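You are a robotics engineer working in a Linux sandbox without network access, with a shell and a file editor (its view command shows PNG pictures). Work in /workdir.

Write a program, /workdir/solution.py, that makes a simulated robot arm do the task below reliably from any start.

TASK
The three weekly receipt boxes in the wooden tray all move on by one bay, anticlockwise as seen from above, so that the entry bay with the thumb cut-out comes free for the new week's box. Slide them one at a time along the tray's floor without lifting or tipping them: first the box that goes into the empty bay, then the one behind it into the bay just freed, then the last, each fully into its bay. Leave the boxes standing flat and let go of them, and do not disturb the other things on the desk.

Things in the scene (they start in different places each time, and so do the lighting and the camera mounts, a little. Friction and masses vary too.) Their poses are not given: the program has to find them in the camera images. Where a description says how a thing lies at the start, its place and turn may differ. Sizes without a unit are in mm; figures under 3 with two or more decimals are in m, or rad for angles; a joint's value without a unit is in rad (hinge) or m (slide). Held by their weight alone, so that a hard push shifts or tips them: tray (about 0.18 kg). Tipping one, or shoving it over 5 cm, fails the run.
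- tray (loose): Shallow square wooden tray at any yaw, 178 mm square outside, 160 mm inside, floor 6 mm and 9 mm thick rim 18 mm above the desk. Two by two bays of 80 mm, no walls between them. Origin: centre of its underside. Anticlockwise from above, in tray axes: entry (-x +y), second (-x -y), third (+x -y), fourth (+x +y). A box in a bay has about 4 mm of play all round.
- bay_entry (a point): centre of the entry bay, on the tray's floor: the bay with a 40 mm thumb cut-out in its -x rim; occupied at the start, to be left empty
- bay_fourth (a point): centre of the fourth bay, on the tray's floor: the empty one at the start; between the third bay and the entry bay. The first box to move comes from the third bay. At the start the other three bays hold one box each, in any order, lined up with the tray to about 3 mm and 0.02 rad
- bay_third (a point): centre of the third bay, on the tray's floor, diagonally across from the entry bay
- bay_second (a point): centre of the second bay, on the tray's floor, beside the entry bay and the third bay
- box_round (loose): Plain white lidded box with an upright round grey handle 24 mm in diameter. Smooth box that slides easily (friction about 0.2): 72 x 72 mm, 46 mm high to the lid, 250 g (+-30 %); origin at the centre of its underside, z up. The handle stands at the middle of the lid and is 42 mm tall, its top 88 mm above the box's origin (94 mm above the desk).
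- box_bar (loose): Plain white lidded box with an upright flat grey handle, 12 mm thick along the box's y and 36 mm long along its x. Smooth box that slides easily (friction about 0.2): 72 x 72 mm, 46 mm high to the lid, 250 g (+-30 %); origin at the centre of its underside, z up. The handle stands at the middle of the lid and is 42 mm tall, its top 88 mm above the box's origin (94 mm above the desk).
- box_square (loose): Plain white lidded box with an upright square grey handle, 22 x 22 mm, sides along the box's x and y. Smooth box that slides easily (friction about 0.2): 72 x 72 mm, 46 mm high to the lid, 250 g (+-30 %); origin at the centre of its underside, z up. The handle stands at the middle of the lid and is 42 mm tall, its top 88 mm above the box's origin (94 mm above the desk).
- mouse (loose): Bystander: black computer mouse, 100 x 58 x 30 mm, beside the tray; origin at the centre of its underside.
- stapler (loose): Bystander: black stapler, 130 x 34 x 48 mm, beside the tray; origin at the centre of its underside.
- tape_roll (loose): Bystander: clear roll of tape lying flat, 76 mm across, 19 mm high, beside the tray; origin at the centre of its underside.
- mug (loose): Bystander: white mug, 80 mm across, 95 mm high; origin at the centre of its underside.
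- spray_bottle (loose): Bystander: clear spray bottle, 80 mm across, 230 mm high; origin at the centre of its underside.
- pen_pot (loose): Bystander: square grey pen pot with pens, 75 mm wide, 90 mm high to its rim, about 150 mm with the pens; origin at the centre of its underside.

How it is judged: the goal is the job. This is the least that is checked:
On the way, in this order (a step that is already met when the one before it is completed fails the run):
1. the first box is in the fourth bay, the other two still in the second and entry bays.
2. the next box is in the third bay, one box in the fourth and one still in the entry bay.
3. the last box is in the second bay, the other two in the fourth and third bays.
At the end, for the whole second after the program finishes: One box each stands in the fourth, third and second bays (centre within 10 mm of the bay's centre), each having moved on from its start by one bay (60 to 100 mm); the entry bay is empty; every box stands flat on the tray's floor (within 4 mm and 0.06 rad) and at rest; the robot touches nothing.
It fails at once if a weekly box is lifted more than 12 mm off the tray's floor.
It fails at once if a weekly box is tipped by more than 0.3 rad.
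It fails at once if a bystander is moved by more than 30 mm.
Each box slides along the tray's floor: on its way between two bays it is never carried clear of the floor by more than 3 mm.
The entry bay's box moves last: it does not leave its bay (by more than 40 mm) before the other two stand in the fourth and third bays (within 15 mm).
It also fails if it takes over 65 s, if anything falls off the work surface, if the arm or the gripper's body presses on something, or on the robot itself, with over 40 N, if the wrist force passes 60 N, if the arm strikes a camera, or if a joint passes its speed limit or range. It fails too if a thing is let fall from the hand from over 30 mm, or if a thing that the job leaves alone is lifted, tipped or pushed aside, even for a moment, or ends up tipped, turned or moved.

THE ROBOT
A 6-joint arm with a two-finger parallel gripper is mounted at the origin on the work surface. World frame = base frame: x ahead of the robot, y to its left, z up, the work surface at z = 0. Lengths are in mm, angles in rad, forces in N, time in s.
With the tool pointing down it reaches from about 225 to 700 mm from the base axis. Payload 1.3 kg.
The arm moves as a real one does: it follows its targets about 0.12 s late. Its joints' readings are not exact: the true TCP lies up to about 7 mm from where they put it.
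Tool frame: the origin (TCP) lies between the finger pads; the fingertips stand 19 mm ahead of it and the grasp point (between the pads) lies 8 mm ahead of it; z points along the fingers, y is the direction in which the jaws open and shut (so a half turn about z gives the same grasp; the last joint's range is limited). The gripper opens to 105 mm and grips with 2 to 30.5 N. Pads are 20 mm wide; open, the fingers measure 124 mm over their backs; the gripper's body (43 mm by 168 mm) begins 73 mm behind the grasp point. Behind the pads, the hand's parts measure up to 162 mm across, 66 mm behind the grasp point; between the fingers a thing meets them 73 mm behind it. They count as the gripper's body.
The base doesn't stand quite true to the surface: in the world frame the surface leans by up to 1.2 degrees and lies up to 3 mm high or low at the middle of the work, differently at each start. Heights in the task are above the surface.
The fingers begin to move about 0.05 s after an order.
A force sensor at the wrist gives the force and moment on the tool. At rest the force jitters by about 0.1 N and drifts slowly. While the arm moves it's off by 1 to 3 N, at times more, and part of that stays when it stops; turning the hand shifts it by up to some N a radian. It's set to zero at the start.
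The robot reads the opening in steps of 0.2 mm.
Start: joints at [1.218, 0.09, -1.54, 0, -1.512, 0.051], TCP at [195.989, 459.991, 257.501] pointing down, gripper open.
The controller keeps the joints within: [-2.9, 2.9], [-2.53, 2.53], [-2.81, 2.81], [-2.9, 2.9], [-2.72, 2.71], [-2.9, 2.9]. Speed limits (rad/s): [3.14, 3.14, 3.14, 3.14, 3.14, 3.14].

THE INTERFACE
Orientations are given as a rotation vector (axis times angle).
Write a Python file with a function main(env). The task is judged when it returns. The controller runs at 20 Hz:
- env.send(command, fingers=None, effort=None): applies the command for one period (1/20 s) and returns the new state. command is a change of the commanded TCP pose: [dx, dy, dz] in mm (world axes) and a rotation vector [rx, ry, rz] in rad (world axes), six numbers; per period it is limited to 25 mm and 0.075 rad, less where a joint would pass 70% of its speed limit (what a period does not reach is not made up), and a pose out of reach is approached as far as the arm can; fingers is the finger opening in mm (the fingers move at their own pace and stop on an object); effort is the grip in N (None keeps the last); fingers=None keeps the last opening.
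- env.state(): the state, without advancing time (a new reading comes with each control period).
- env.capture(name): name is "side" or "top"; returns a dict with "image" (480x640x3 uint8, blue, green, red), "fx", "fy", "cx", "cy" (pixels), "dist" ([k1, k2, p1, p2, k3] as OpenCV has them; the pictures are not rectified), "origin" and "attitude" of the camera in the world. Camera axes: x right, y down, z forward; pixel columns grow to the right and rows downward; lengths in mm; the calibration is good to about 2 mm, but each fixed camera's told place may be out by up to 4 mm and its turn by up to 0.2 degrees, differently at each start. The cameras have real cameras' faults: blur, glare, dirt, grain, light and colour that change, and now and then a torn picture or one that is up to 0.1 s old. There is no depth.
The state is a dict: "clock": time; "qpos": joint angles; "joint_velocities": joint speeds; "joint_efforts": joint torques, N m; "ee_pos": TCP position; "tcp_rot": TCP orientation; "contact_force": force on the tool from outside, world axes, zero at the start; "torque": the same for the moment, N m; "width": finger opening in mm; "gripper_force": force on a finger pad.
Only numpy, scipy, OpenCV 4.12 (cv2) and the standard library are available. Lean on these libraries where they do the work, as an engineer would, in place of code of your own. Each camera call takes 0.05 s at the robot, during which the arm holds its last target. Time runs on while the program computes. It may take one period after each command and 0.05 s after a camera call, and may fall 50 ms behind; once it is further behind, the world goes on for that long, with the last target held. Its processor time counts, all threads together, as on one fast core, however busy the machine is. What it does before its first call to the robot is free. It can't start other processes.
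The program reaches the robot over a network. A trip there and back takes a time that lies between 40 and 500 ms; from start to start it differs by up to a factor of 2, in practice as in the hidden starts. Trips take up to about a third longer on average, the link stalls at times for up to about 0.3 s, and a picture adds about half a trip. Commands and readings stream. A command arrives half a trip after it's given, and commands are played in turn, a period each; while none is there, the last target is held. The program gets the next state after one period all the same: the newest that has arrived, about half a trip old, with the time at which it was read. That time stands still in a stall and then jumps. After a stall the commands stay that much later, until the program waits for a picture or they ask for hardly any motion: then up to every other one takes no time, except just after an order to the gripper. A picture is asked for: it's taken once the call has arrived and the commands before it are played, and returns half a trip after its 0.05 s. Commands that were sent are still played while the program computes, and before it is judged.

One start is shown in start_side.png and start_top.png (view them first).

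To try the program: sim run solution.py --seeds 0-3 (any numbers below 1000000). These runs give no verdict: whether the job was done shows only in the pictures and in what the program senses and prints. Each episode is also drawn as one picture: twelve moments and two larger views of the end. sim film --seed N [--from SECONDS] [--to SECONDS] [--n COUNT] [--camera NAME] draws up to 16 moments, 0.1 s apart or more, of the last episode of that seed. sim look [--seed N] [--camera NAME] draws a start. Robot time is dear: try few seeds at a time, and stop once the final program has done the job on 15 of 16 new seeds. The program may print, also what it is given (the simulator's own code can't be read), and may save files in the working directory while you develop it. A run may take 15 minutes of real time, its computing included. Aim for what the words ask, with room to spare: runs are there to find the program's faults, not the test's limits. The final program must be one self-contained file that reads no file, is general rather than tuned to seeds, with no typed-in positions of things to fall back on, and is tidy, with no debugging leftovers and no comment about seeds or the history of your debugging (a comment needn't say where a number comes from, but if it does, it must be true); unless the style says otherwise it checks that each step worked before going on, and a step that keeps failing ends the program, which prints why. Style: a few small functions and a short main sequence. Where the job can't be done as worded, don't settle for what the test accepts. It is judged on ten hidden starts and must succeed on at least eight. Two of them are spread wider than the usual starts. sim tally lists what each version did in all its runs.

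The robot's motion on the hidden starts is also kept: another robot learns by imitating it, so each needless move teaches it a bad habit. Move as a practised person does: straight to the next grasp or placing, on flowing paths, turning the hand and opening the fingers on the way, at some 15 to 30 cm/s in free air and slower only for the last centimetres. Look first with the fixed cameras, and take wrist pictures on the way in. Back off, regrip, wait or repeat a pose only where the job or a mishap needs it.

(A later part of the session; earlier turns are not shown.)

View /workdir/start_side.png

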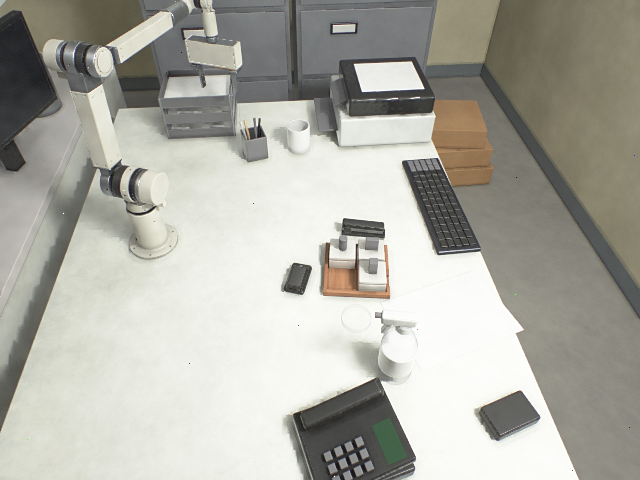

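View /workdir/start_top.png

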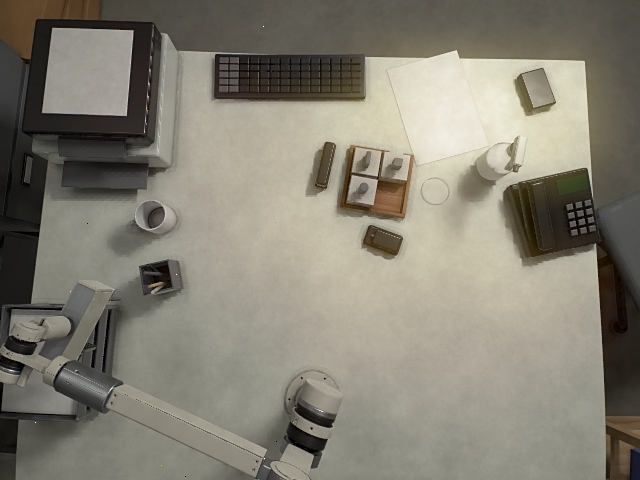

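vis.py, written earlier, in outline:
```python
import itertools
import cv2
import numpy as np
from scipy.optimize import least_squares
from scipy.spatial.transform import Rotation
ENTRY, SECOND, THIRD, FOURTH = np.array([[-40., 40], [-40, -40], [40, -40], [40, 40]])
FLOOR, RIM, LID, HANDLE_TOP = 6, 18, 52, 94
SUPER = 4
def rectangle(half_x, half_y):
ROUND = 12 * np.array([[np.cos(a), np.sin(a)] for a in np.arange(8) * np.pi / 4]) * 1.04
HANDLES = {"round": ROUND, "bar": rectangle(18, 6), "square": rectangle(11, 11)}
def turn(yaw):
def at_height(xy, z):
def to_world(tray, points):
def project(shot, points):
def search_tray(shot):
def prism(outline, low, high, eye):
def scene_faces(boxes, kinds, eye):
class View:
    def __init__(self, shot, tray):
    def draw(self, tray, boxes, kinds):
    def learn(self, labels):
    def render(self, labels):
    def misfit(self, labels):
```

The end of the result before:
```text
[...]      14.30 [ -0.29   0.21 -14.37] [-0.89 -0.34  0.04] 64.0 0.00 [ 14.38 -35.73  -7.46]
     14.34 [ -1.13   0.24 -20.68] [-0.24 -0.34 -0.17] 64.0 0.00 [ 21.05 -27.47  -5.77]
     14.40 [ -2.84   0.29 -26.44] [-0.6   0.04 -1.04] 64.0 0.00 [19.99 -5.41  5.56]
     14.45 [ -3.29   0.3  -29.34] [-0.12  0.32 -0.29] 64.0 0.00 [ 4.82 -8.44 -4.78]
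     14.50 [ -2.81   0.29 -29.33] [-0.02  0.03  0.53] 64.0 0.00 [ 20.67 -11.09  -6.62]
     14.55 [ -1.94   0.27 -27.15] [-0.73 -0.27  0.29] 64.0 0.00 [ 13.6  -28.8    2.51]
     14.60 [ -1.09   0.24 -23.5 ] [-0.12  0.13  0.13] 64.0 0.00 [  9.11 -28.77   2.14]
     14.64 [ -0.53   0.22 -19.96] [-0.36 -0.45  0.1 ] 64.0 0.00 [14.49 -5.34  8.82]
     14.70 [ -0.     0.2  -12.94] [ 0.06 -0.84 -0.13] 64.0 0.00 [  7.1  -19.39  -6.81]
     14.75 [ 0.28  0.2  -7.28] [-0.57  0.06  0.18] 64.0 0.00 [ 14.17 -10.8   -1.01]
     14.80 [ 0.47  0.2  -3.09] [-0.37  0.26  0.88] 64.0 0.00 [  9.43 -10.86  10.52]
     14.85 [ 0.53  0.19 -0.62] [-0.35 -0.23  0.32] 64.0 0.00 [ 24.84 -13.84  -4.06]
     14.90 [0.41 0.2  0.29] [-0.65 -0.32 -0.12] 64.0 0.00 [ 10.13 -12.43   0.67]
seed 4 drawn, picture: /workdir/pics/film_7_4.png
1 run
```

```bash
cd /workdir; cat > v2.py <<'E'
import pickle,sys
from vis import *
tray,log,shots=pickle.load(open(sys.argv[1],'rb'))
rows={'top':[],'side':[]}
for tag,n,c,s in shots:
    if tag in('start','open2'):continue
    u,v=project(c,tray[None,:3]+[0,0,80])[0].astype(int)
    im=cv2.resize(c['image'][v-75:v+75,u-75:u+75],None,fx=4,fy=4,interpolation=cv2.INTER_CUBIC)
    Rt=Rotation.from_rotvec(s['tcp_rot'])
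    for sg in(-1,1):
      for xx in (-10,10):
        p=(project(c,s['ee_pos']+Rt.apply([[xx,sg*s['width']/2,19]]))[0]-[u-75,v-75]+.5)*4
        cv2.circle(im,tuple(p.astype(int)),2,(0,0,255),-1)
    rows[n].append(im)
    if n=='top':print(tag,s['qpos'],s['ee_pos'])
r=rows['side'];t=rows['top']
cv2.imwrite('a.png',np.vstack([np.hstack(t[:3]),np.hstack(r[:3]),np.hstack(r[3:6])]))
E
python3 v2.py data/e2*.pkl
```

View /workdir/a.png

View /workdir/pics/film_7_4.png

```text
hover [-1.02491036e-01  4.31257299e-01 -1.41069185e+00  1.08413213e-04
 -1.29843330e+00 -6.44897994e-01] [585.37787177 -85.54218232 130.6040434 ]
open [-1.10535390e-01  4.84212236e-01 -1.43999367e+00  2.86067840e-04
 -1.21718100e+00 -6.52995391e-01] [588.11147976 -90.58644216  86.08519483]
grip [-1.10551540e-01  4.84210056e-01 -1.43999431e+00  6.71929845e-04
 -1.21716705e+00 -6.52997687e-01] [588.11966285 -90.5003436   86.07350063]
slid [-1.92631372e-01  6.15405845e-01 -1.25883778e+00  5.14675325e-04
 -1.26588117e+00 -7.35322172e-01] [ 622.54644901 -147.00033478   85.80887101]
grip2 [-2.88730792e-02  6.63905621e-01 -1.18848259e+00  7.72086853e-04
 -1.28816569e+00 -5.71394695e-01] [653.81724191 -43.92661027  86.13066145]
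end [-2.88650960e-02  6.22187347e-01 -1.12978958e+00  5.41867986e-04
 -1.38903854e+00 -5.71396208e-01] [653.55398509 -43.96914708 140.32755561]
```

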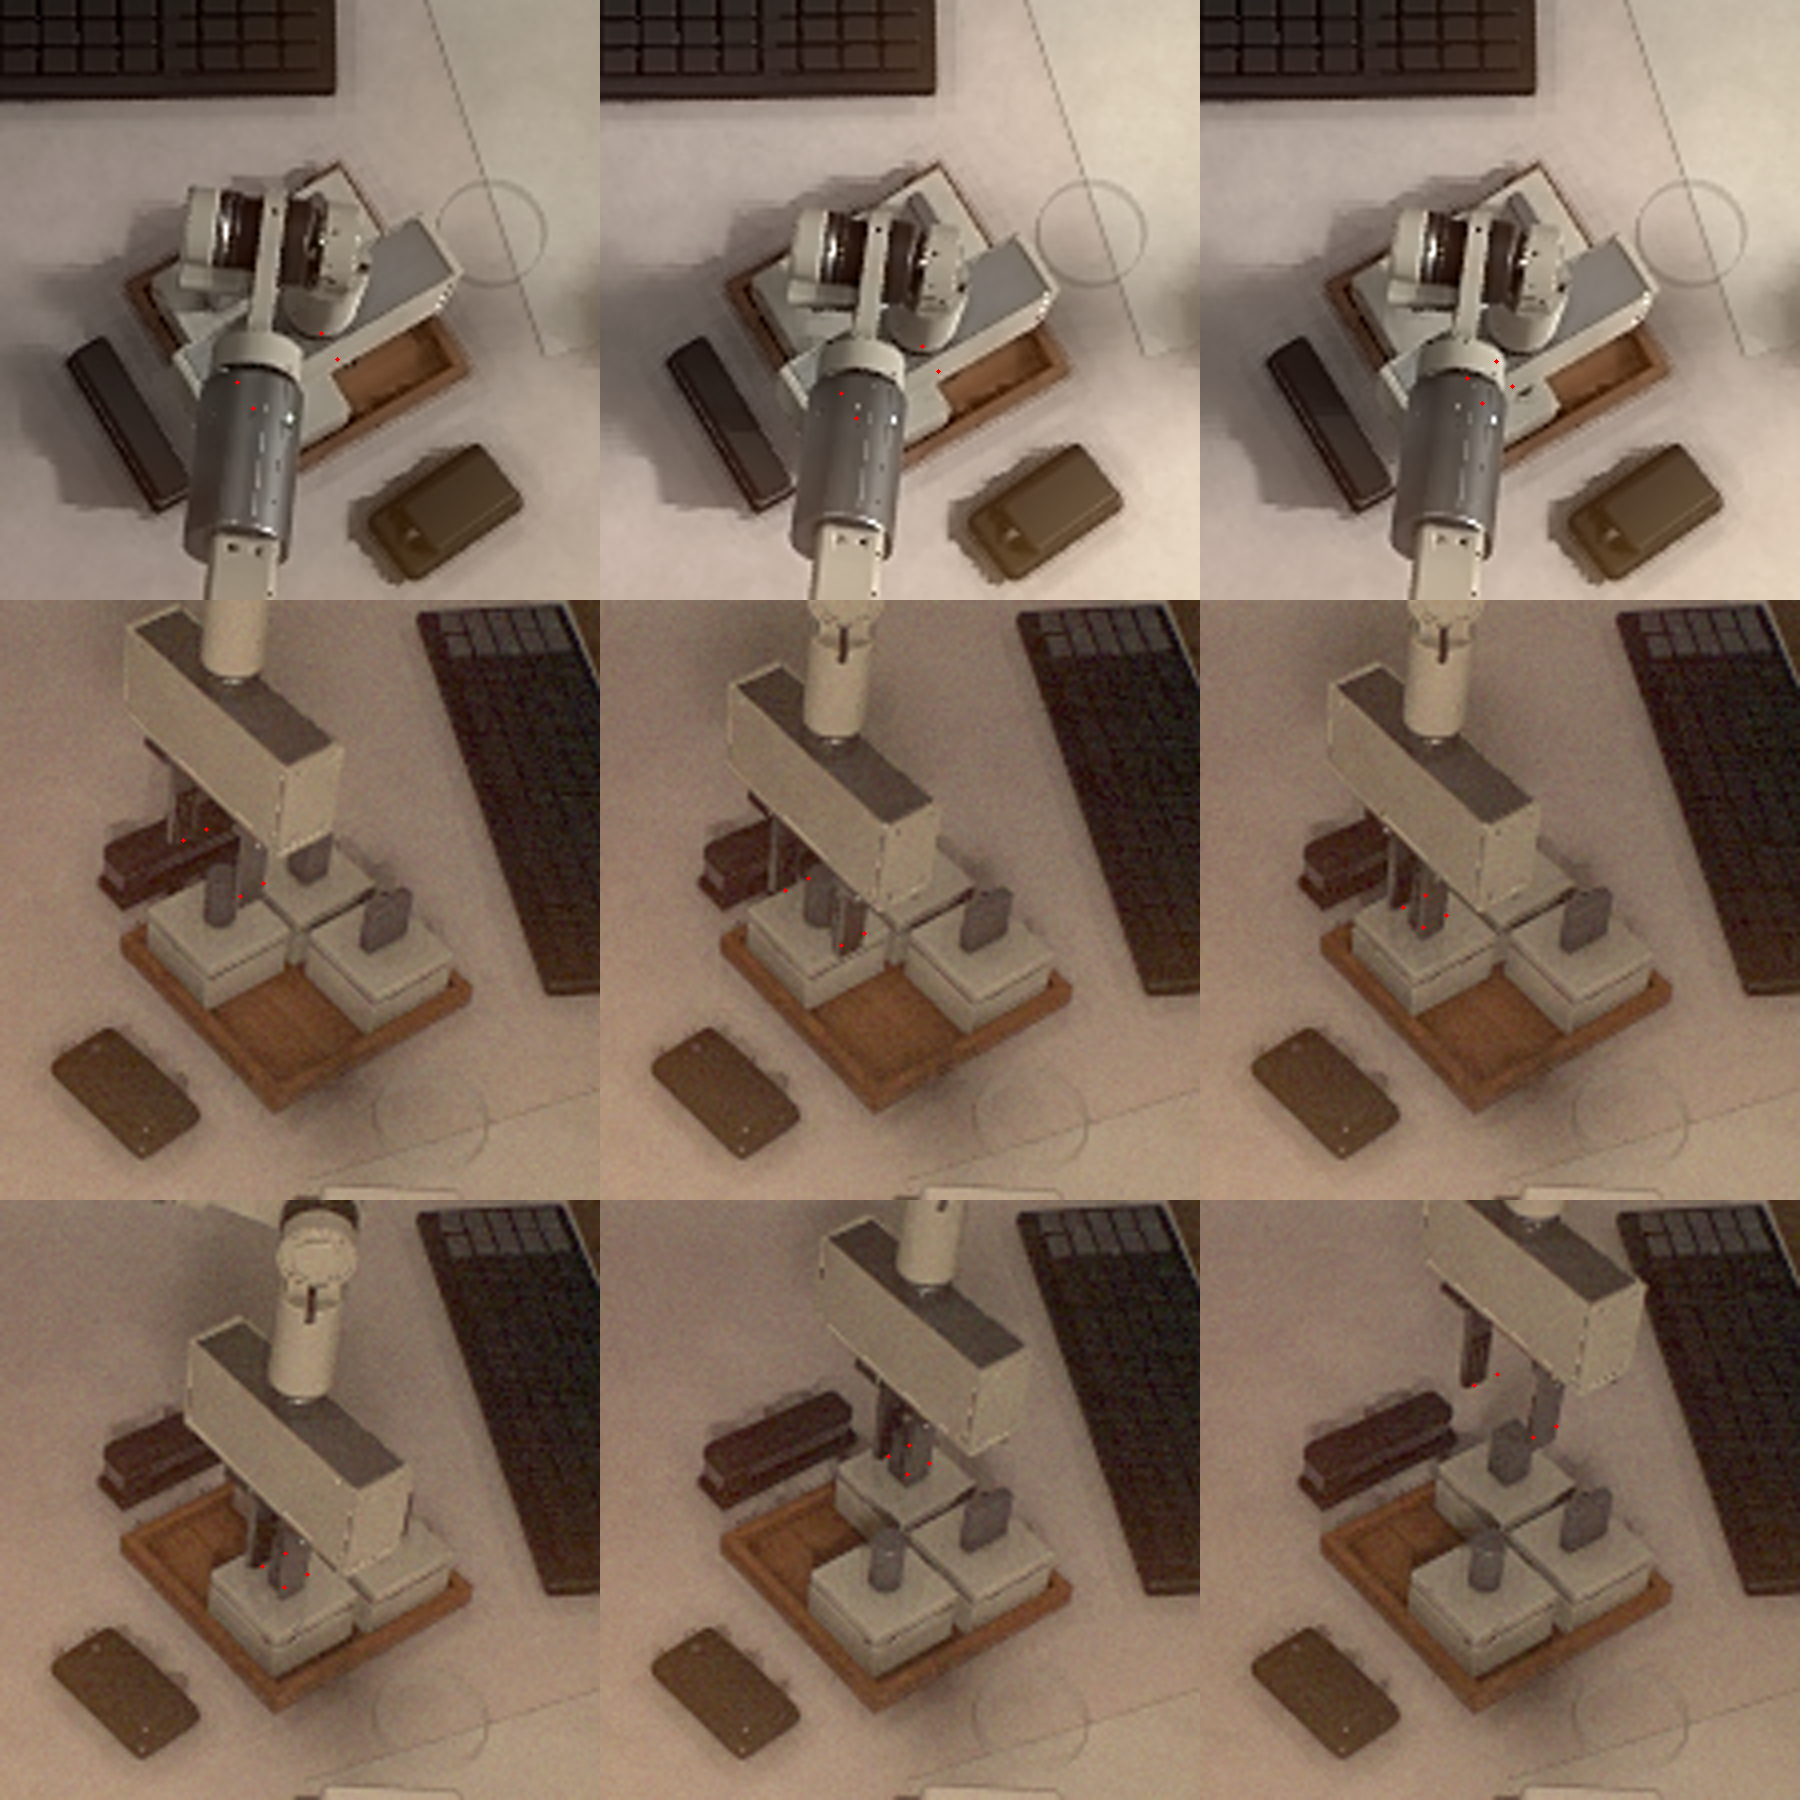

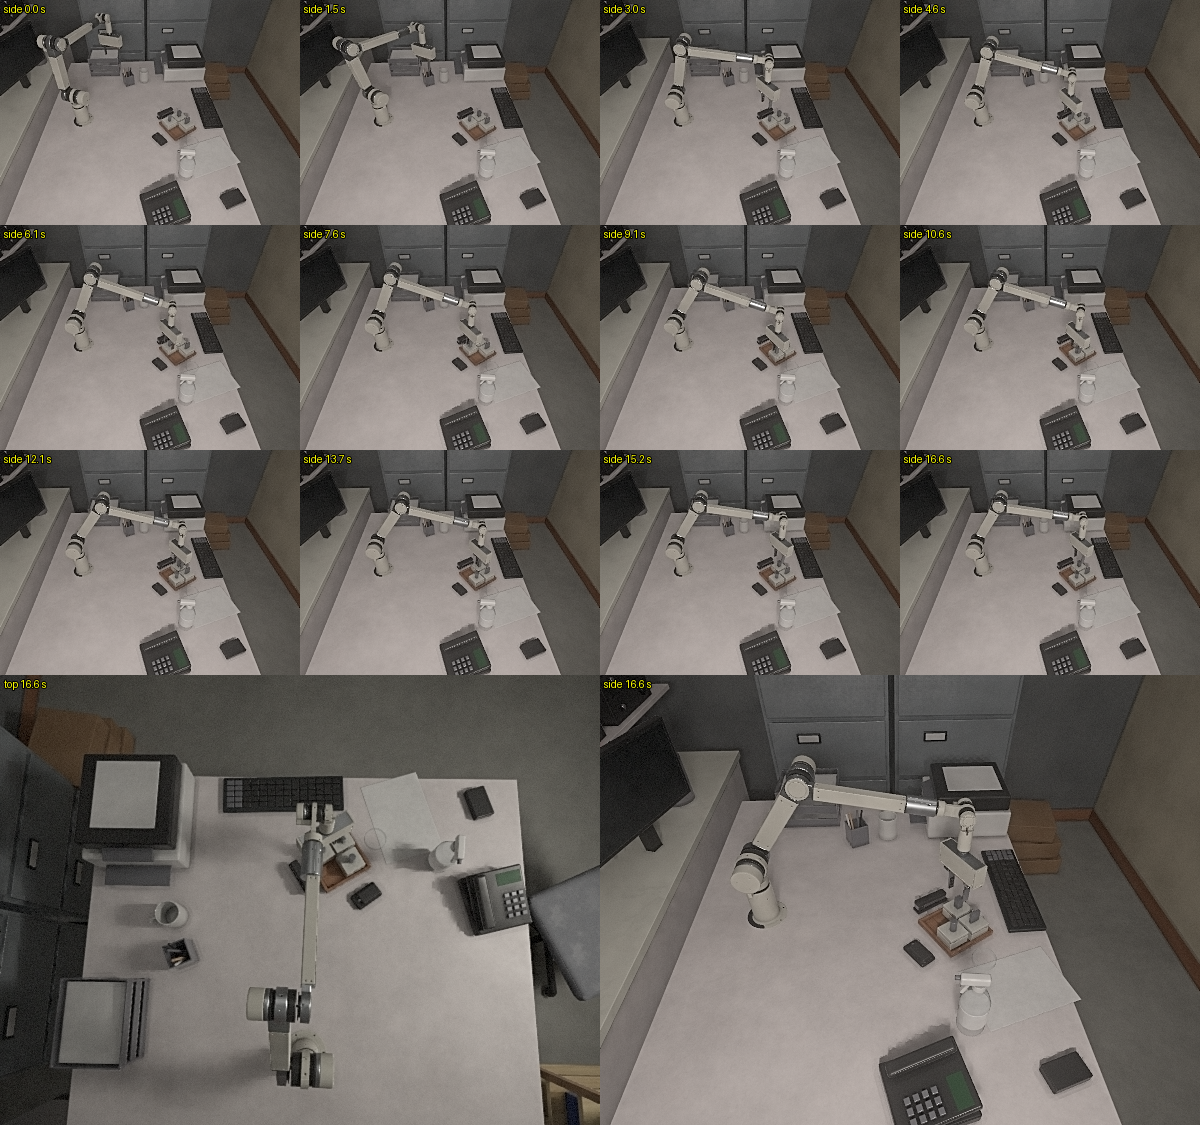

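```bash
cd /workdir; cat > solution.py <<'E'
"""Slide the three receipt boxes on by one bay, anticlockwise, each held by its handle.

The tray and boxes are found by fitting a drawn model to the pictures. The jaws stay along
the tray's y axis throughout. Cameras and arm disagree by more than a box's play, so the hand
feels how far it shifts a box while closing, and the side camera checks each slide.
Lengths are in mm, forces in N; a tray pose is (x, y, z, yaw); boxes are (x, y) in tray axes.
"""
import itertools

import cv2
import numpy as np
from scipy.spatial.transform import Rotation

BAYS = {"entry": (-40, 40), "second": (-40, -40), "third": (40, -40), "fourth": (40, 40)}
MOVES = [("third", "fourth"), ("second", "third"), ("entry", "second")]
FLOOR, RIM, LID, HANDLE_TOP = 6, 18, 52, 94  # heights above the desk
SQUARE = np.array([[1., 1], [-1, 1], [-1, -1], [1, -1]])
OCTAGON = np.array([[np.cos(a), np.sin(a)] for a in np.arange(8) * np.pi / 4])
HANDLES = {"round": OCTAGON * 12.5, "bar": SQUARE * [18, 6], "square": SQUARE * 11}

PERIOD = 0.05
GRASP_Z, CLEAR_Z, TRAVEL_Z = 88, 140, 200  # TCP heights above the desk
OPENING, WIDE_OPENING = 48, 68
LEAD = 7  # the first grasp is aimed ahead, so that closing shifts the box away from the rim
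GRIP, PRESS, JAM = 6, 2, 10
TOLERANCE = 4
TRIES = 3
SUPER = 4  # the model is drawn this many times finer than the picture


class Failure(Exception):
    """A step could not be done."""


# ---------------------------------------------------------------- seeing

def axes(tray):
    return Rotation.from_rotvec([0, 0, tray[3]])


def to_world(tray, points):
    return axes(tray).apply(points) + tray[:3]


def at_height(xy, z):
    return np.column_stack([xy, np.full(len(xy), float(z))])


def project(shot, points):
    """Pixels of world points."""
    p = Rotation.from_rotvec(shot["attitude"]).apply(points - shot["origin"], inverse=True)
    uv = p[:, :2] / p[:, 2:]
    r2 = np.sum(uv ** 2, axis=1, keepdims=True)
    k1, k2, _, _, k3 = shot["dist"]
    uv *= 1 + r2 * (k1 + r2 * (k2 + r2 * k3))
    return uv * [shot["fx"], shot["fy"]] + [shot["cx"], shot["cy"]]


def search_tray(shot):
    """Rough tray pose: match the wood of its rim and empty bay to a plan view of the desk."""
    cell, half = 4, 30
    x, y = np.meshgrid(np.arange(100, 880, cell), np.arange(-560, 560, cell))
    uv = project(shot, at_height(np.column_stack([x.ravel(), y.ravel()]), RIM))
    image = cv2.GaussianBlur(shot["image"].astype(np.float32), (0, 0), 0.8)
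    plan = cv2.remap(image, uv.reshape(*x.shape, 2).astype(np.float32), None, cv2.INTER_LINEAR,
                     borderMode=cv2.BORDER_REPLICATE)
    blue, green, red = cv2.split(plan / np.median(plan, axis=(0, 1)))
    wood = (2 * red - green - blue) / (red + green + blue + 0.5)
    grid = np.stack(np.meshgrid(*[np.arange(-half, half + 1) * cell] * 2), axis=-1)
    found = []
    for yaw in np.arange(0, 2 * np.pi, 0.08):
        local = grid @ [[np.cos(yaw), -np.sin(yaw)], [np.sin(yaw), np.cos(yaw)]]
        reach = np.abs(local).max(axis=-1)
        pattern = (reach < 89) & ((reach > 78) | (local.min(axis=-1) > 0))
        match = cv2.matchTemplate(wood, pattern.astype(np.float32), cv2.TM_CCOEFF_NORMED)
        _, score, _, (col, row) = cv2.minMaxLoc(match)
        found.append((score, x[0, col + half], y[row + half, 0], 0, yaw))
    return np.array(max(found)[1:])


def prism(outline, low, high, eye):
    """Sides and top of an upright prism; None for a side that faces away from the eye."""
    faces = []
    for a, b in zip(outline, np.roll(outline, -1, axis=0)):
        seen = (b[1] - a[1]) * (eye[0] - a[0]) > (b[0] - a[0]) * (eye[1] - a[1])
        faces.append(np.array([[*a, low], [*b, low], [*b, high], [*a, high]]) if seen else None)
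    return faces + [at_height(outline, high)]


def model_faces(boxes, handles, eye):
    """Visible faces of the tray and boxes, back to front, as (face number, corners)."""
    outer, inner = SQUARE * 89, SQUARE * 80
    shell = list(enumerate(prism(outer, 0, RIM, eye), 1))
    faces = shell + [(6, at_height(inner, RIM))]
    faces += enumerate(prism(inner[::-1], FLOOR, RIM, eye)[:4], 7)
    far_first = np.argsort(-np.linalg.norm(boxes - eye[:2], axis=1))
    for i in far_first:
        faces += enumerate(prism(SQUARE * 36 + boxes[i], FLOOR, LID, eye), 11 + 15 * i)
    for side, wall in enumerate(shell[:4]):
        if wall[1] is not None:  # the near rims stand in front of the boxes
            ends = [side, (side + 1) % 4]
            faces += [wall, (5, at_height(np.vstack([outer[ends], inner[ends[::-1]]]), RIM))]
    for i in far_first:
        faces += enumerate(prism(HANDLES[handles[i]] + boxes[i], LID, HANDLE_TOP, eye), 16 + 15 * i)
    return [face for face in faces if face[1] is not None]


class View:
    """The part of a picture around the tray, for comparing with the model."""

    def __init__(self, shot, tray, hand=None):
        """hand is the TCP in tray axes; what the hand may hide is left out of the comparison."""
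        self.shot = shot
        bounds = np.vstack([at_height(SQUARE * 110, 0), at_height(SQUARE * 80, HANDLE_TOP + 10)])
        uv = project(shot, to_world(tray, bounds)).astype(int)
        self.corner, end = np.maximum(uv.min(axis=0), 0), uv.max(axis=0)
        crop = shot["image"][self.corner[1]:end[1], self.corner[0]:end[0]].astype(np.float32)
        blue, green, red = cv2.split(crop / np.percentile(crop, 75, axis=(0, 1)).astype(np.float32))
        self.pixels = cv2.merge([(red + green + blue) / 3, red - blue])
        self.smooth = cv2.GaussianBlur(self.pixels, (0, 0), 0.6)
        self.mask = np.ones(crop.shape[:2], np.float32)
        if hand is not None:
            for size, low, high in [((17, 28), -22, 65), ((30, 92), 52, 300)]:  # fingers, body
                part = np.vstack([at_height(SQUARE * size, z) for z in (low, high)]) + hand
                uv = np.rint(project(shot, to_world(tray, part)) - self.corner).astype(np.int32)
                cv2.fillConvexPoly(self.mask, cv2.convexHull(uv), 0)

    def draw(self, tray, boxes, handles):
        """An image of the model's face numbers."""
        eye = axes(tray).apply(self.shot["origin"] - tray[:3], inverse=True)
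        numbers, faces = zip(*model_faces(boxes, handles, eye))
        uv = project(self.shot, to_world(tray, np.vstack(faces)))
        uv = np.rint(((uv - self.corner + 0.5) * SUPER - 0.5) * 16).astype(np.int32)
        drawing = np.zeros(np.multiply(self.mask.shape, SUPER), np.uint8)
        for number, polygon in zip(numbers, np.split(uv, np.cumsum([len(f) for f in faces]))):
            cv2.fillConvexPoly(drawing, polygon, int(number), shift=4)
        return drawing

    def palette(self, drawing):
        """The colour that each face has in the picture."""
        numbers = drawing[SUPER // 2::SUPER, SUPER // 2::SUPER][self.mask > 0]
        pixels = self.pixels[self.mask > 0]
        palette = np.full((256, 1, 2), [0.6, 0], np.float32)
        for number in np.unique(numbers):
            palette[number] = np.median(pixels[numbers == number], axis=0)
        return palette

    def misfit(self, drawing, palette, detail):
        """Model less picture; changes of brightness broader than `detail` pixels are shadows."""
        fine = cv2.LUT(cv2.merge([drawing, drawing]), palette)
        model = cv2.resize(fine, self.mask.shape[::-1], interpolation=cv2.INTER_AREA)
        misfit = (cv2.GaussianBlur(model, (0, 0), 0.7) - self.smooth) * self.mask[..., None]
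        misfit[..., 0] -= cv2.GaussianBlur(misfit[..., 0], (0, 0), detail) * self.mask
        return misfit.ravel() / 0.15

    def cost(self, tray, boxes, handles):
        drawing = self.draw(tray, boxes, handles)
        return np.log1p(self.misfit(drawing, self.palette(drawing), 2) ** 2).sum()

    def fit(self, tray, boxes, handles, free=(), details=(5, 5, 3, 2, 2)):
        """Refine the tray's pose and the `free` boxes by robust Gauss-Newton, coarse to fine."""
        def unpack(x):
            moved = boxes.copy()
            moved[list(free)] += x[3:].reshape(-1, 2)
            return tray + [x[0], x[1], 0, x[2] / 100], moved

        x = np.zeros(3 + 2 * len(free))
        steps = np.eye(len(x))
        for detail in details:
            drawing = self.draw(*unpack(x), handles)
            palette = self.palette(drawing)
            misfit = self.misfit(drawing, palette, detail)
            slopes = np.array([self.misfit(self.draw(*unpack(x + step), handles), palette, detail)
                               - self.misfit(self.draw(*unpack(x - step), handles), palette, detail)
                               for step in 0.7 * steps]) / 1.4
            weighted = slopes / (1 + misfit ** 2)
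            x -= 1.3 * np.linalg.solve(weighted @ slopes.T + 0.05 * steps, weighted @ misfit)
        return unpack(x)


def triangulate(sightings):
    """Tray pose from (view, pose) pairs whose poses assume a desk at z = 0."""
    normal, moment = np.diag([0., 0, 1.5]), np.zeros(3)  # the desk is known to lie near z = 0
    for view, tray in sightings:
        ray = tray[:3] - view.shot["origin"]
        across = np.eye(3) - np.outer(ray, ray) / (ray @ ray)
        normal += across
        moment += across @ tray[:3]
    return np.append(np.linalg.solve(normal, moment), sightings[0][1][3])


class Scene:
    """The tray and boxes, found with both cameras and then followed with the side camera."""

    def __init__(self, env):
        self.env = env
        if not any(self.survey() for _ in range(TRIES)):
            raise Failure("the cameras do not agree on a tray with three boxes")

    def survey(self):
        top_shot, side_shot = self.env.capture("top"), self.env.capture("side")
        rough = search_tray(top_shot)
        bays = np.array([BAYS[start] for start, _ in MOVES], float)
        top = View(top_shot, rough)
        top_tray, _ = top.fit(rough, bays, ["square"] * 3)
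        side = View(side_shot, top_tray)
        side_tray, _ = side.fit(top_tray, bays, ["square"] * 3, details=[8] * 6 + [4] * 2)
        self.handles = min(itertools.permutations(HANDLES), key=lambda handles:
                           top.cost(top_tray, bays, handles) + side.cost(side_tray, bays, handles))
        top_tray, self.boxes = top.fit(top_tray, bays, self.handles, range(3), [2] * 5)
        self.side_tray, _ = side.fit(side_tray, self.boxes, self.handles, details=[2] * 3)
        self.tray = triangulate([(top, top_tray), (side, self.side_tray)])
        gap = top_tray - self.side_tray
        return np.hypot(*gap[:2]) < 30 and abs(gap[3]) < 0.06 and abs(self.boxes - bays).max() < 7

    def locate(self, free, hand):
        """Where the side camera sees the `free` boxes now; hand is the TCP in tray axes."""
        view = View(self.env.capture("side"), self.side_tray, hand)
        return view.fit(self.side_tray, self.boxes, self.handles, free)[1]


# ---------------------------------------------------------------- moving

class Arm:
    """Streams smooth moves and keeps track of the commanded TCP position."""

    def __init__(self, env):
        self.env = env
        self.state = env.state()
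        self.target = np.array(self.state["ee_pos"])

    def step(self, shift=(0, 0, 0), turn=(0, 0, 0), fingers=None):
        self.state = self.env.send(np.concatenate([shift, turn]), fingers, GRIP)
        self.target = self.target + shift

    def plan(self, legs):
        """Shifts per period through (point, speed) legs, with rounded corners, start and stop."""
        points = np.array([self.target] + [point for point, _ in legs])
        durations = np.linalg.norm(np.diff(points, axis=0), axis=1) / [speed for _, speed in legs]
        times = np.append(0, np.cumsum(durations))
        ticks = np.arange(0, times[-1] + PERIOD, PERIOD)
        window = np.hanning(9)[1:-1]
        return np.column_stack([np.convolve(np.diff(np.interp(ticks, times, axis)), window)
                                for axis in points.T]) / window.sum()

    def wait(self, done, complaint):
        for _ in range(40):
            if done(self.state):
                return
            self.step()
        raise Failure(complaint)

    def settle(self):
        self.wait(lambda state: np.linalg.norm(state["ee_pos"] - self.target) < 3
                  and np.abs(state["joint_velocities"]).max() < 0.02,
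                  "the arm does not reach its target")

    def move(self, legs, fingers=None, attitude=None):
        """Move through free air, turning the hand and setting the fingers on the way."""
        shifts = self.plan(legs)
        turn = np.zeros(3)
        if attitude is not None:
            turn = (attitude * Rotation.from_rotvec(self.state["tcp_rot"]).inv()).as_rotvec()
        phase = np.clip(np.linspace(0, 1.2, len(shifts) + 1), 0, 1)
        shares = np.diff(phase ** 2 * (3 - 2 * phase))
        rest = self.state["contact_force"]
        for shift, share, progress in zip(shifts, shares, phase):
            self.step(shift, turn * share, fingers if progress > 0.4 else None)
            if np.linalg.norm(self.state["contact_force"] - rest) > 2 * JAM:
                self.move([(self.target + [0, 0, 40], 150)])
                raise Failure("the hand ran into something")
        self.settle()

    def close(self, tray):
        """Close gently; returns the box's shift along the tray's y, or None if not felt."""
        readings = [self.state]
        for width in np.arange(self.state["width"] - 3, -45, -3):
            self.step(fingers=max(width, 0))
            readings.append(self.state)
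            if self.state["gripper_force"] > 0.8 * GRIP and self.state["width"] > width + 6:
                break
        self.step(fingers=0)
        free = list(itertools.takewhile(lambda state: state["gripper_force"] < 0.03, readings))
        touching = readings[len(free):]
        if not free or not touching or free[-1]["width"] - touching[0]["width"] > 7:
            return None
        travel = (free[-1]["width"] + touching[0]["width"]) / 2 - self.state["width"]
        moment = touching[0]["torque"] - np.mean([state["torque"] for state in free[-3:]], axis=0)
        if touching[0]["width"] - self.state["width"] < 0.5:
            return 0.
        return -np.sign(axes(tray).apply(moment, inverse=True)[0]) * travel / 2

    def holding(self):
        return 8 < self.state["width"] < 28 and self.state["gripper_force"] > GRIP / 2

    def slide(self, shift):
        """Slide the held box, keeping it lightly pressed on the floor, which may lean."""
        goal, rest = self.target + shift, self.state["contact_force"]
        for step in self.plan([(goal - 0.12 * shift, 120), (goal, 50)]):
            force = self.state["contact_force"] - rest
            if np.hypot(*force[:2]) > JAM:
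                raise Failure("the box jams in the tray")
            self.step(step + [0, 0, 0.03 * (force[2] - PRESS)])
        self.settle()

    def release(self):
        self.step(fingers=OPENING)
        self.wait(lambda state: state["gripper_force"] < 0.03, "the fingers do not let go")


def hand_attitude(arm, tray):
    """Tool down, jaws along the tray's y: of the two ways round, the one nearer to hand."""
    start = Rotation.from_rotvec(arm.state["tcp_rot"]).apply([1, 0, 0])
    swing = np.arctan2(tray[1], tray[0]) - np.arctan2(arm.target[1], arm.target[0])
    easy = np.arctan2(start[1], start[0]) + swing / 2
    yaw = easy + (tray[3] - easy + np.pi / 2) % np.pi - np.pi / 2
    return Rotation.from_euler("xz", [np.pi, yaw])


def route(arm, tray, spot):
    """Legs to the handle at `spot`: in high over the desk, or in a hop over the other handles."""
    high, above, near, grasp = (to_world(tray, [*spot, z])
                                for z in (TRAVEL_Z, CLEAR_Z, GRASP_Z + 15, GRASP_Z))
    back = (arm.target - above) * [1, 1, 0]
    if np.linalg.norm(back) > 200:
        legs = [(high + 90 * back / np.linalg.norm(back), 280), (above, 220)]
    else:
        legs = [(above + back, 170), (above, 220)]
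    return legs + [(near, 160), (grasp, 80)]


def take_hold(arm, scene, box, aim, opening):
    """Grip a box's handle, aiming `aim` off it along y; returns the aim that would centre it."""
    for _ in range(TRIES):
        legs = route(arm, scene.tray, scene.boxes[box] + [0, aim])
        arm.move(legs, opening, hand_attitude(arm, scene.tray))
        shift = arm.close(scene.tray)
        hand = [*scene.boxes[box], GRASP_Z]
        if arm.holding():
            if shift is None:
                shift = scene.locate([box], hand)[box, 1] - scene.boxes[box, 1]
            scene.boxes[box, 1] += shift
            return aim - shift
        arm.release()
        scene.boxes, opening = scene.locate([box], hand), WIDE_OPENING
    raise Failure("the fingers keep missing the handle")


def slide_home(arm, scene, box, bay):
    """Slide the held box to the middle of a bay; returns how far off the side camera sees it."""
    for _ in range(TRIES):
        arm.slide(axes(scene.tray).apply([*(bay - scene.boxes[box]), 0]))
        if not arm.holding():
            raise Failure("the handle slipped out of the fingers")
        scene.boxes[box] = bay
        for _ in range(2):  # one bad picture is no reason to move the box again
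            seen = scene.locate([box], [*bay, GRASP_Z])
            if abs(seen[box] - bay).max() < TOLERANCE:
                return seen[box] - bay
        scene.boxes = seen
    raise Failure("the box does not get to the middle of its bay")


def main(env):
    arm = Arm(env)
    try:
        scene = Scene(env)
        aim, opening = LEAD, WIDE_OPENING
        for box, (start, goal) in enumerate(MOVES):
            aim, opening = take_hold(arm, scene, box, aim, opening), OPENING
            miss = slide_home(arm, scene, box, np.array(BAYS[goal]))
            arm.release()
            print(f"{scene.handles[box]} handle: {start} to {goal} bay, {miss.round(1)} mm off centre")
        arm.move([(arm.target + [0, 0, CLEAR_Z - GRASP_Z], 170)])
        print("Done: the entry bay is free.")
    except Failure as reason:
        env.send(np.zeros(6), WIDE_OPENING)
        print("Stopped:", reason)
E
cat > dbg.txt <<'E'

_main=main
def main(env):
    import pickle
    np.set_printoptions(precision=2,suppress=True,linewidth=200)
    log=[];shots=[];keep={}
    class W:
        def state(s): return env.state()
        def send(s,c,f=None,e=None):
            st=env.send(c,f,e);log.append((np.array(c),f,st));return st
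        def capture(s,n):
            c=env.capture(n);shots.append((n,c,env.state()));return c
    th=take_hold
    def th2(arm,scene,box,aim,op):
        if box==0: print('t',env.state()['clock'],scene.tray,scene.side_tray,(scene.boxes-[BAYS[a] for a,_ in MOVES]).ravel());keep['s']=scene
        b=scene.boxes[box,1];r=th(arm,scene,box,aim,op);print(' t %.2f aim %.1f -> %.1f shift %.1f w %.1f'%(arm.state['clock'],aim,r,scene.boxes[box,1]-b,arm.state['width']));return r
    globals()['take_hold']=th2
    w=W()
    try: _main(w)
    finally:
        s=keep['s'];print('final side',(s.locate(range(3),[-40,-40,140])-s.boxes).ravel())
        p=env.state()['ee_pos'];d=np.array([200,350,260])-p
        if DEV:
            for i in range(4): env.send([0,0,15,0,0,0])
            for i in range(24): env.send([d[0]/32,d[1]/32,2,0,0,0])
            for i in range(3): env.send(np.zeros(6))
            c=w.capture('top');w.capture('side')
            t0,_=View(shots[0][1],s.tray).fit(s.tray*[1,1,0,1],np.array([BAYS[a] for a,_ in MOVES],float),s.handles,range(3),[5,5,3,2,2,2,2])
            t,b=View(c,t0).fit(t0,s.boxes,s.handles,range(3),[5,3,2,2,2,2]);print('final top',(b-[BAYS[g] for _,g in MOVES]).ravel(),'tray',(t-t0)*[1,1,1,100])
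        pickle.dump((log,shots,dict(tray=s.tray,side_tray=s.side_tray,handles=s.handles)),open('data/r%d_%d.pkl'%(s.tray[0],s.tray[1]),'wb'))
DEV=True
E
cat > t3.py <<'E'
import pickle,glob,time
from solution import *
np.set_printoptions(precision=2,suppress=True,linewidth=200)
for f in sorted(glob.glob('data/g*.pkl')):
    d=pickle.load(open(f,'rb'))
    class E:
        def capture(s,n): return d[n][0]
    t=time.time();s=Scene(E());print(s.tray,s.side_tray,s.handles,(s.boxes-[BAYS[a] for a,_ in MOVES]).ravel(),time.time()-t)
    print('   ',(s.locate(range(3),None)-s.boxes).ravel())
E
python3 t3.py && cat solution.py dbg.txt > dev.py && sim run dev.py --seeds 0-2
```

```text
[ 520.74 -136.76   -0.56    0.51] [ 520.5  -138.75    0.      0.51] ('square', 'bar', 'round') [-1.36 -0.68  0.65 -0.86  0.13  1.  ] 0.31998229026794434
    [-1.66 -0.1  -2.71 -2.9  -2.36 -3.2 ]
[ 474.75 -130.03    0.23    3.75] [ 474.11 -129.33    0.      3.76] ('square', 'round', 'bar') [ 0.27 -0.17  0.5  -0.52 -0.28 -0.03] 0.3268272876739502
    [1.57 0.93 1.04 1.85 0.68 2.15]
[615.47  28.39  -2.67   2.78] [616.69  18.38   0.     2.77] ('round', 'square', 'bar') [-1.22  0.82 -0.29 -0.8  -1.67  0.56] 0.29305386543273926
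    [ 0.24  0.15 -0.18  0.85 -0.08  2.04]
[ 594.66 -139.38    0.01    3.28] [ 592.01 -140.      0.      3.27] ('bar', 'round', 'square') [ 0.99  1.86  0.04  1.43  0.54 -0.81] 0.2879447937011719
    [-0.03 -2.43 -0.38 -0.42  0.63  1.1 ]
[639.46 -98.61   0.79   3.68] [640.5  -95.54   0.     3.67] ('round', 'square', 'bar') [-1.66 -0.47 -0.26 -0.75 -1.97  0.71] 0.3086252212524414
    [ 3.56 -0.64  2.51  2.81  2.14  2.  ]
[511.96 -38.74  -0.09   4.95] [512.13 -39.05   0.     4.96] ('bar', 'round', 'square') [-1.56  0.14 -0.6   1.65  0.28  1.12] 0.2903602123260498
    [ 3.   -1.41  0.08  0.56  0.43 -0.04]
seed 0: ran (19.66 s, 0.75 s of it while the program computed)
  peaks (forces smoothed over 0.04 s; joint_speed as a share of its limit): {'wrist_N': 7.91, 'joint_speed': 0.35}
  printed:
    t 0.7 [ 594.66 -139.38    0.01    3.28] [ 592.01 -140.      0.      3.27] [ 0.99  1.86  0.04  1.43  0.54 -0.81]
     t 5.40 aim 7.0 -> 0.0 shift 7.0 w 12.0
    bar handle: third to fourth bay, [1.4 0.8] mm off centre
     t 9.24 aim 0.0 -> -1.7 shift 1.7 w 23.7
    round handle: second to third bay, [0.2 0.5] mm off centre
     t 13.41 aim -1.7 -> -1.7 shift 0.0 w 22.2
    square handle: entry to second bay, [-2.4  0.5] mm off centre
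    Done: the entry bay is free.
    final side [ 1.73  1.24  0.7  -1.11 -1.57  0.93]
    final top [ 1.82 -0.42  1.45 -1.38 -1.    2.54] tray [ 0.55 -0.36  0.    0.52]
seed 1: ran (18.37 s, 0.78 s of it while the program computed)
  peaks (forces smoothed over 0.04 s; joint_speed as a share of its limit): {'wrist_N': 7.39, 'joint_speed': 0.35}
  printed:
    t 0.575 [615.47  28.39  -2.67   2.78] [616.69  18.38   0.     2.77] [-1.22  0.82 -0.29 -0.8  -1.67  0.56]
     t 4.57 aim 7.0 -> -3.7 shift 10.7 w 23.7
    round handle: third to fourth bay, [0.7 0.7] mm off centre
     t 8.38 aim -3.7 -> -3.7 shift 0.0 w 21.9
    square handle: second to third bay, [-0.7 -1.9] mm off centre
     t 12.44 aim -3.7 -> -3.7 shift 0.0 w 12.0
    bar handle: entry to second bay, [2.  3.7] mm off centre
    Done: the entry bay is free.
    final side [ 1.13 -0.5  -2.84  0.27  0.15  1.35]
    final top [ 1.35 -0.8  -1.12 -1.22  0.28  0.32] tray [ 0.51 -0.03  0.   -0.11]
seed 2: ran (19.32 s, 0.92 s of it while the program computed)
  peaks (forces smoothed over 0.04 s; joint_speed as a share of its limit): {'wrist_N': 7.29, 'joint_speed': 0.28}
  printed:
    t 0.6167 [ 474.75 -130.03    0.23    3.75] [ 474.11 -129.33    0.      3.76] [ 0.27 -0.17  0.5  -0.52 -0.28 -0.03]
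     t 4.97 aim 7.0 -> -0.2 shift 7.2 w 21.9
    square handle: third to fourth bay, [3.2 1.4] mm off centre
     t 8.82 aim -0.2 -> -0.2 shift 0.0 w 23.7
    round handle: second to third bay, [1.2 1.5] mm off centre
     t 13.01 aim -0.2 -> -0.2 shift 0.0 w 12.0
    bar handle: entry to second bay, [-0.3  0.9] mm off centre
    Done: the entry bay is free.
    final side [ 2.96  1.53  1.26  1.92 -0.08  1.05]
    final top [ 1.23 -0.54  0.09 -0.03  1.26  1.  ] tray [0.15 0.41 0.   0.97]
seed 0 drawn, picture: /workdir/pics/film_10_0.png
seed 1 drawn, picture: /workdir/pics/film_10_1.png
seed 2 drawn, picture: /workdir/pics/film_10_2.png
3 run
```

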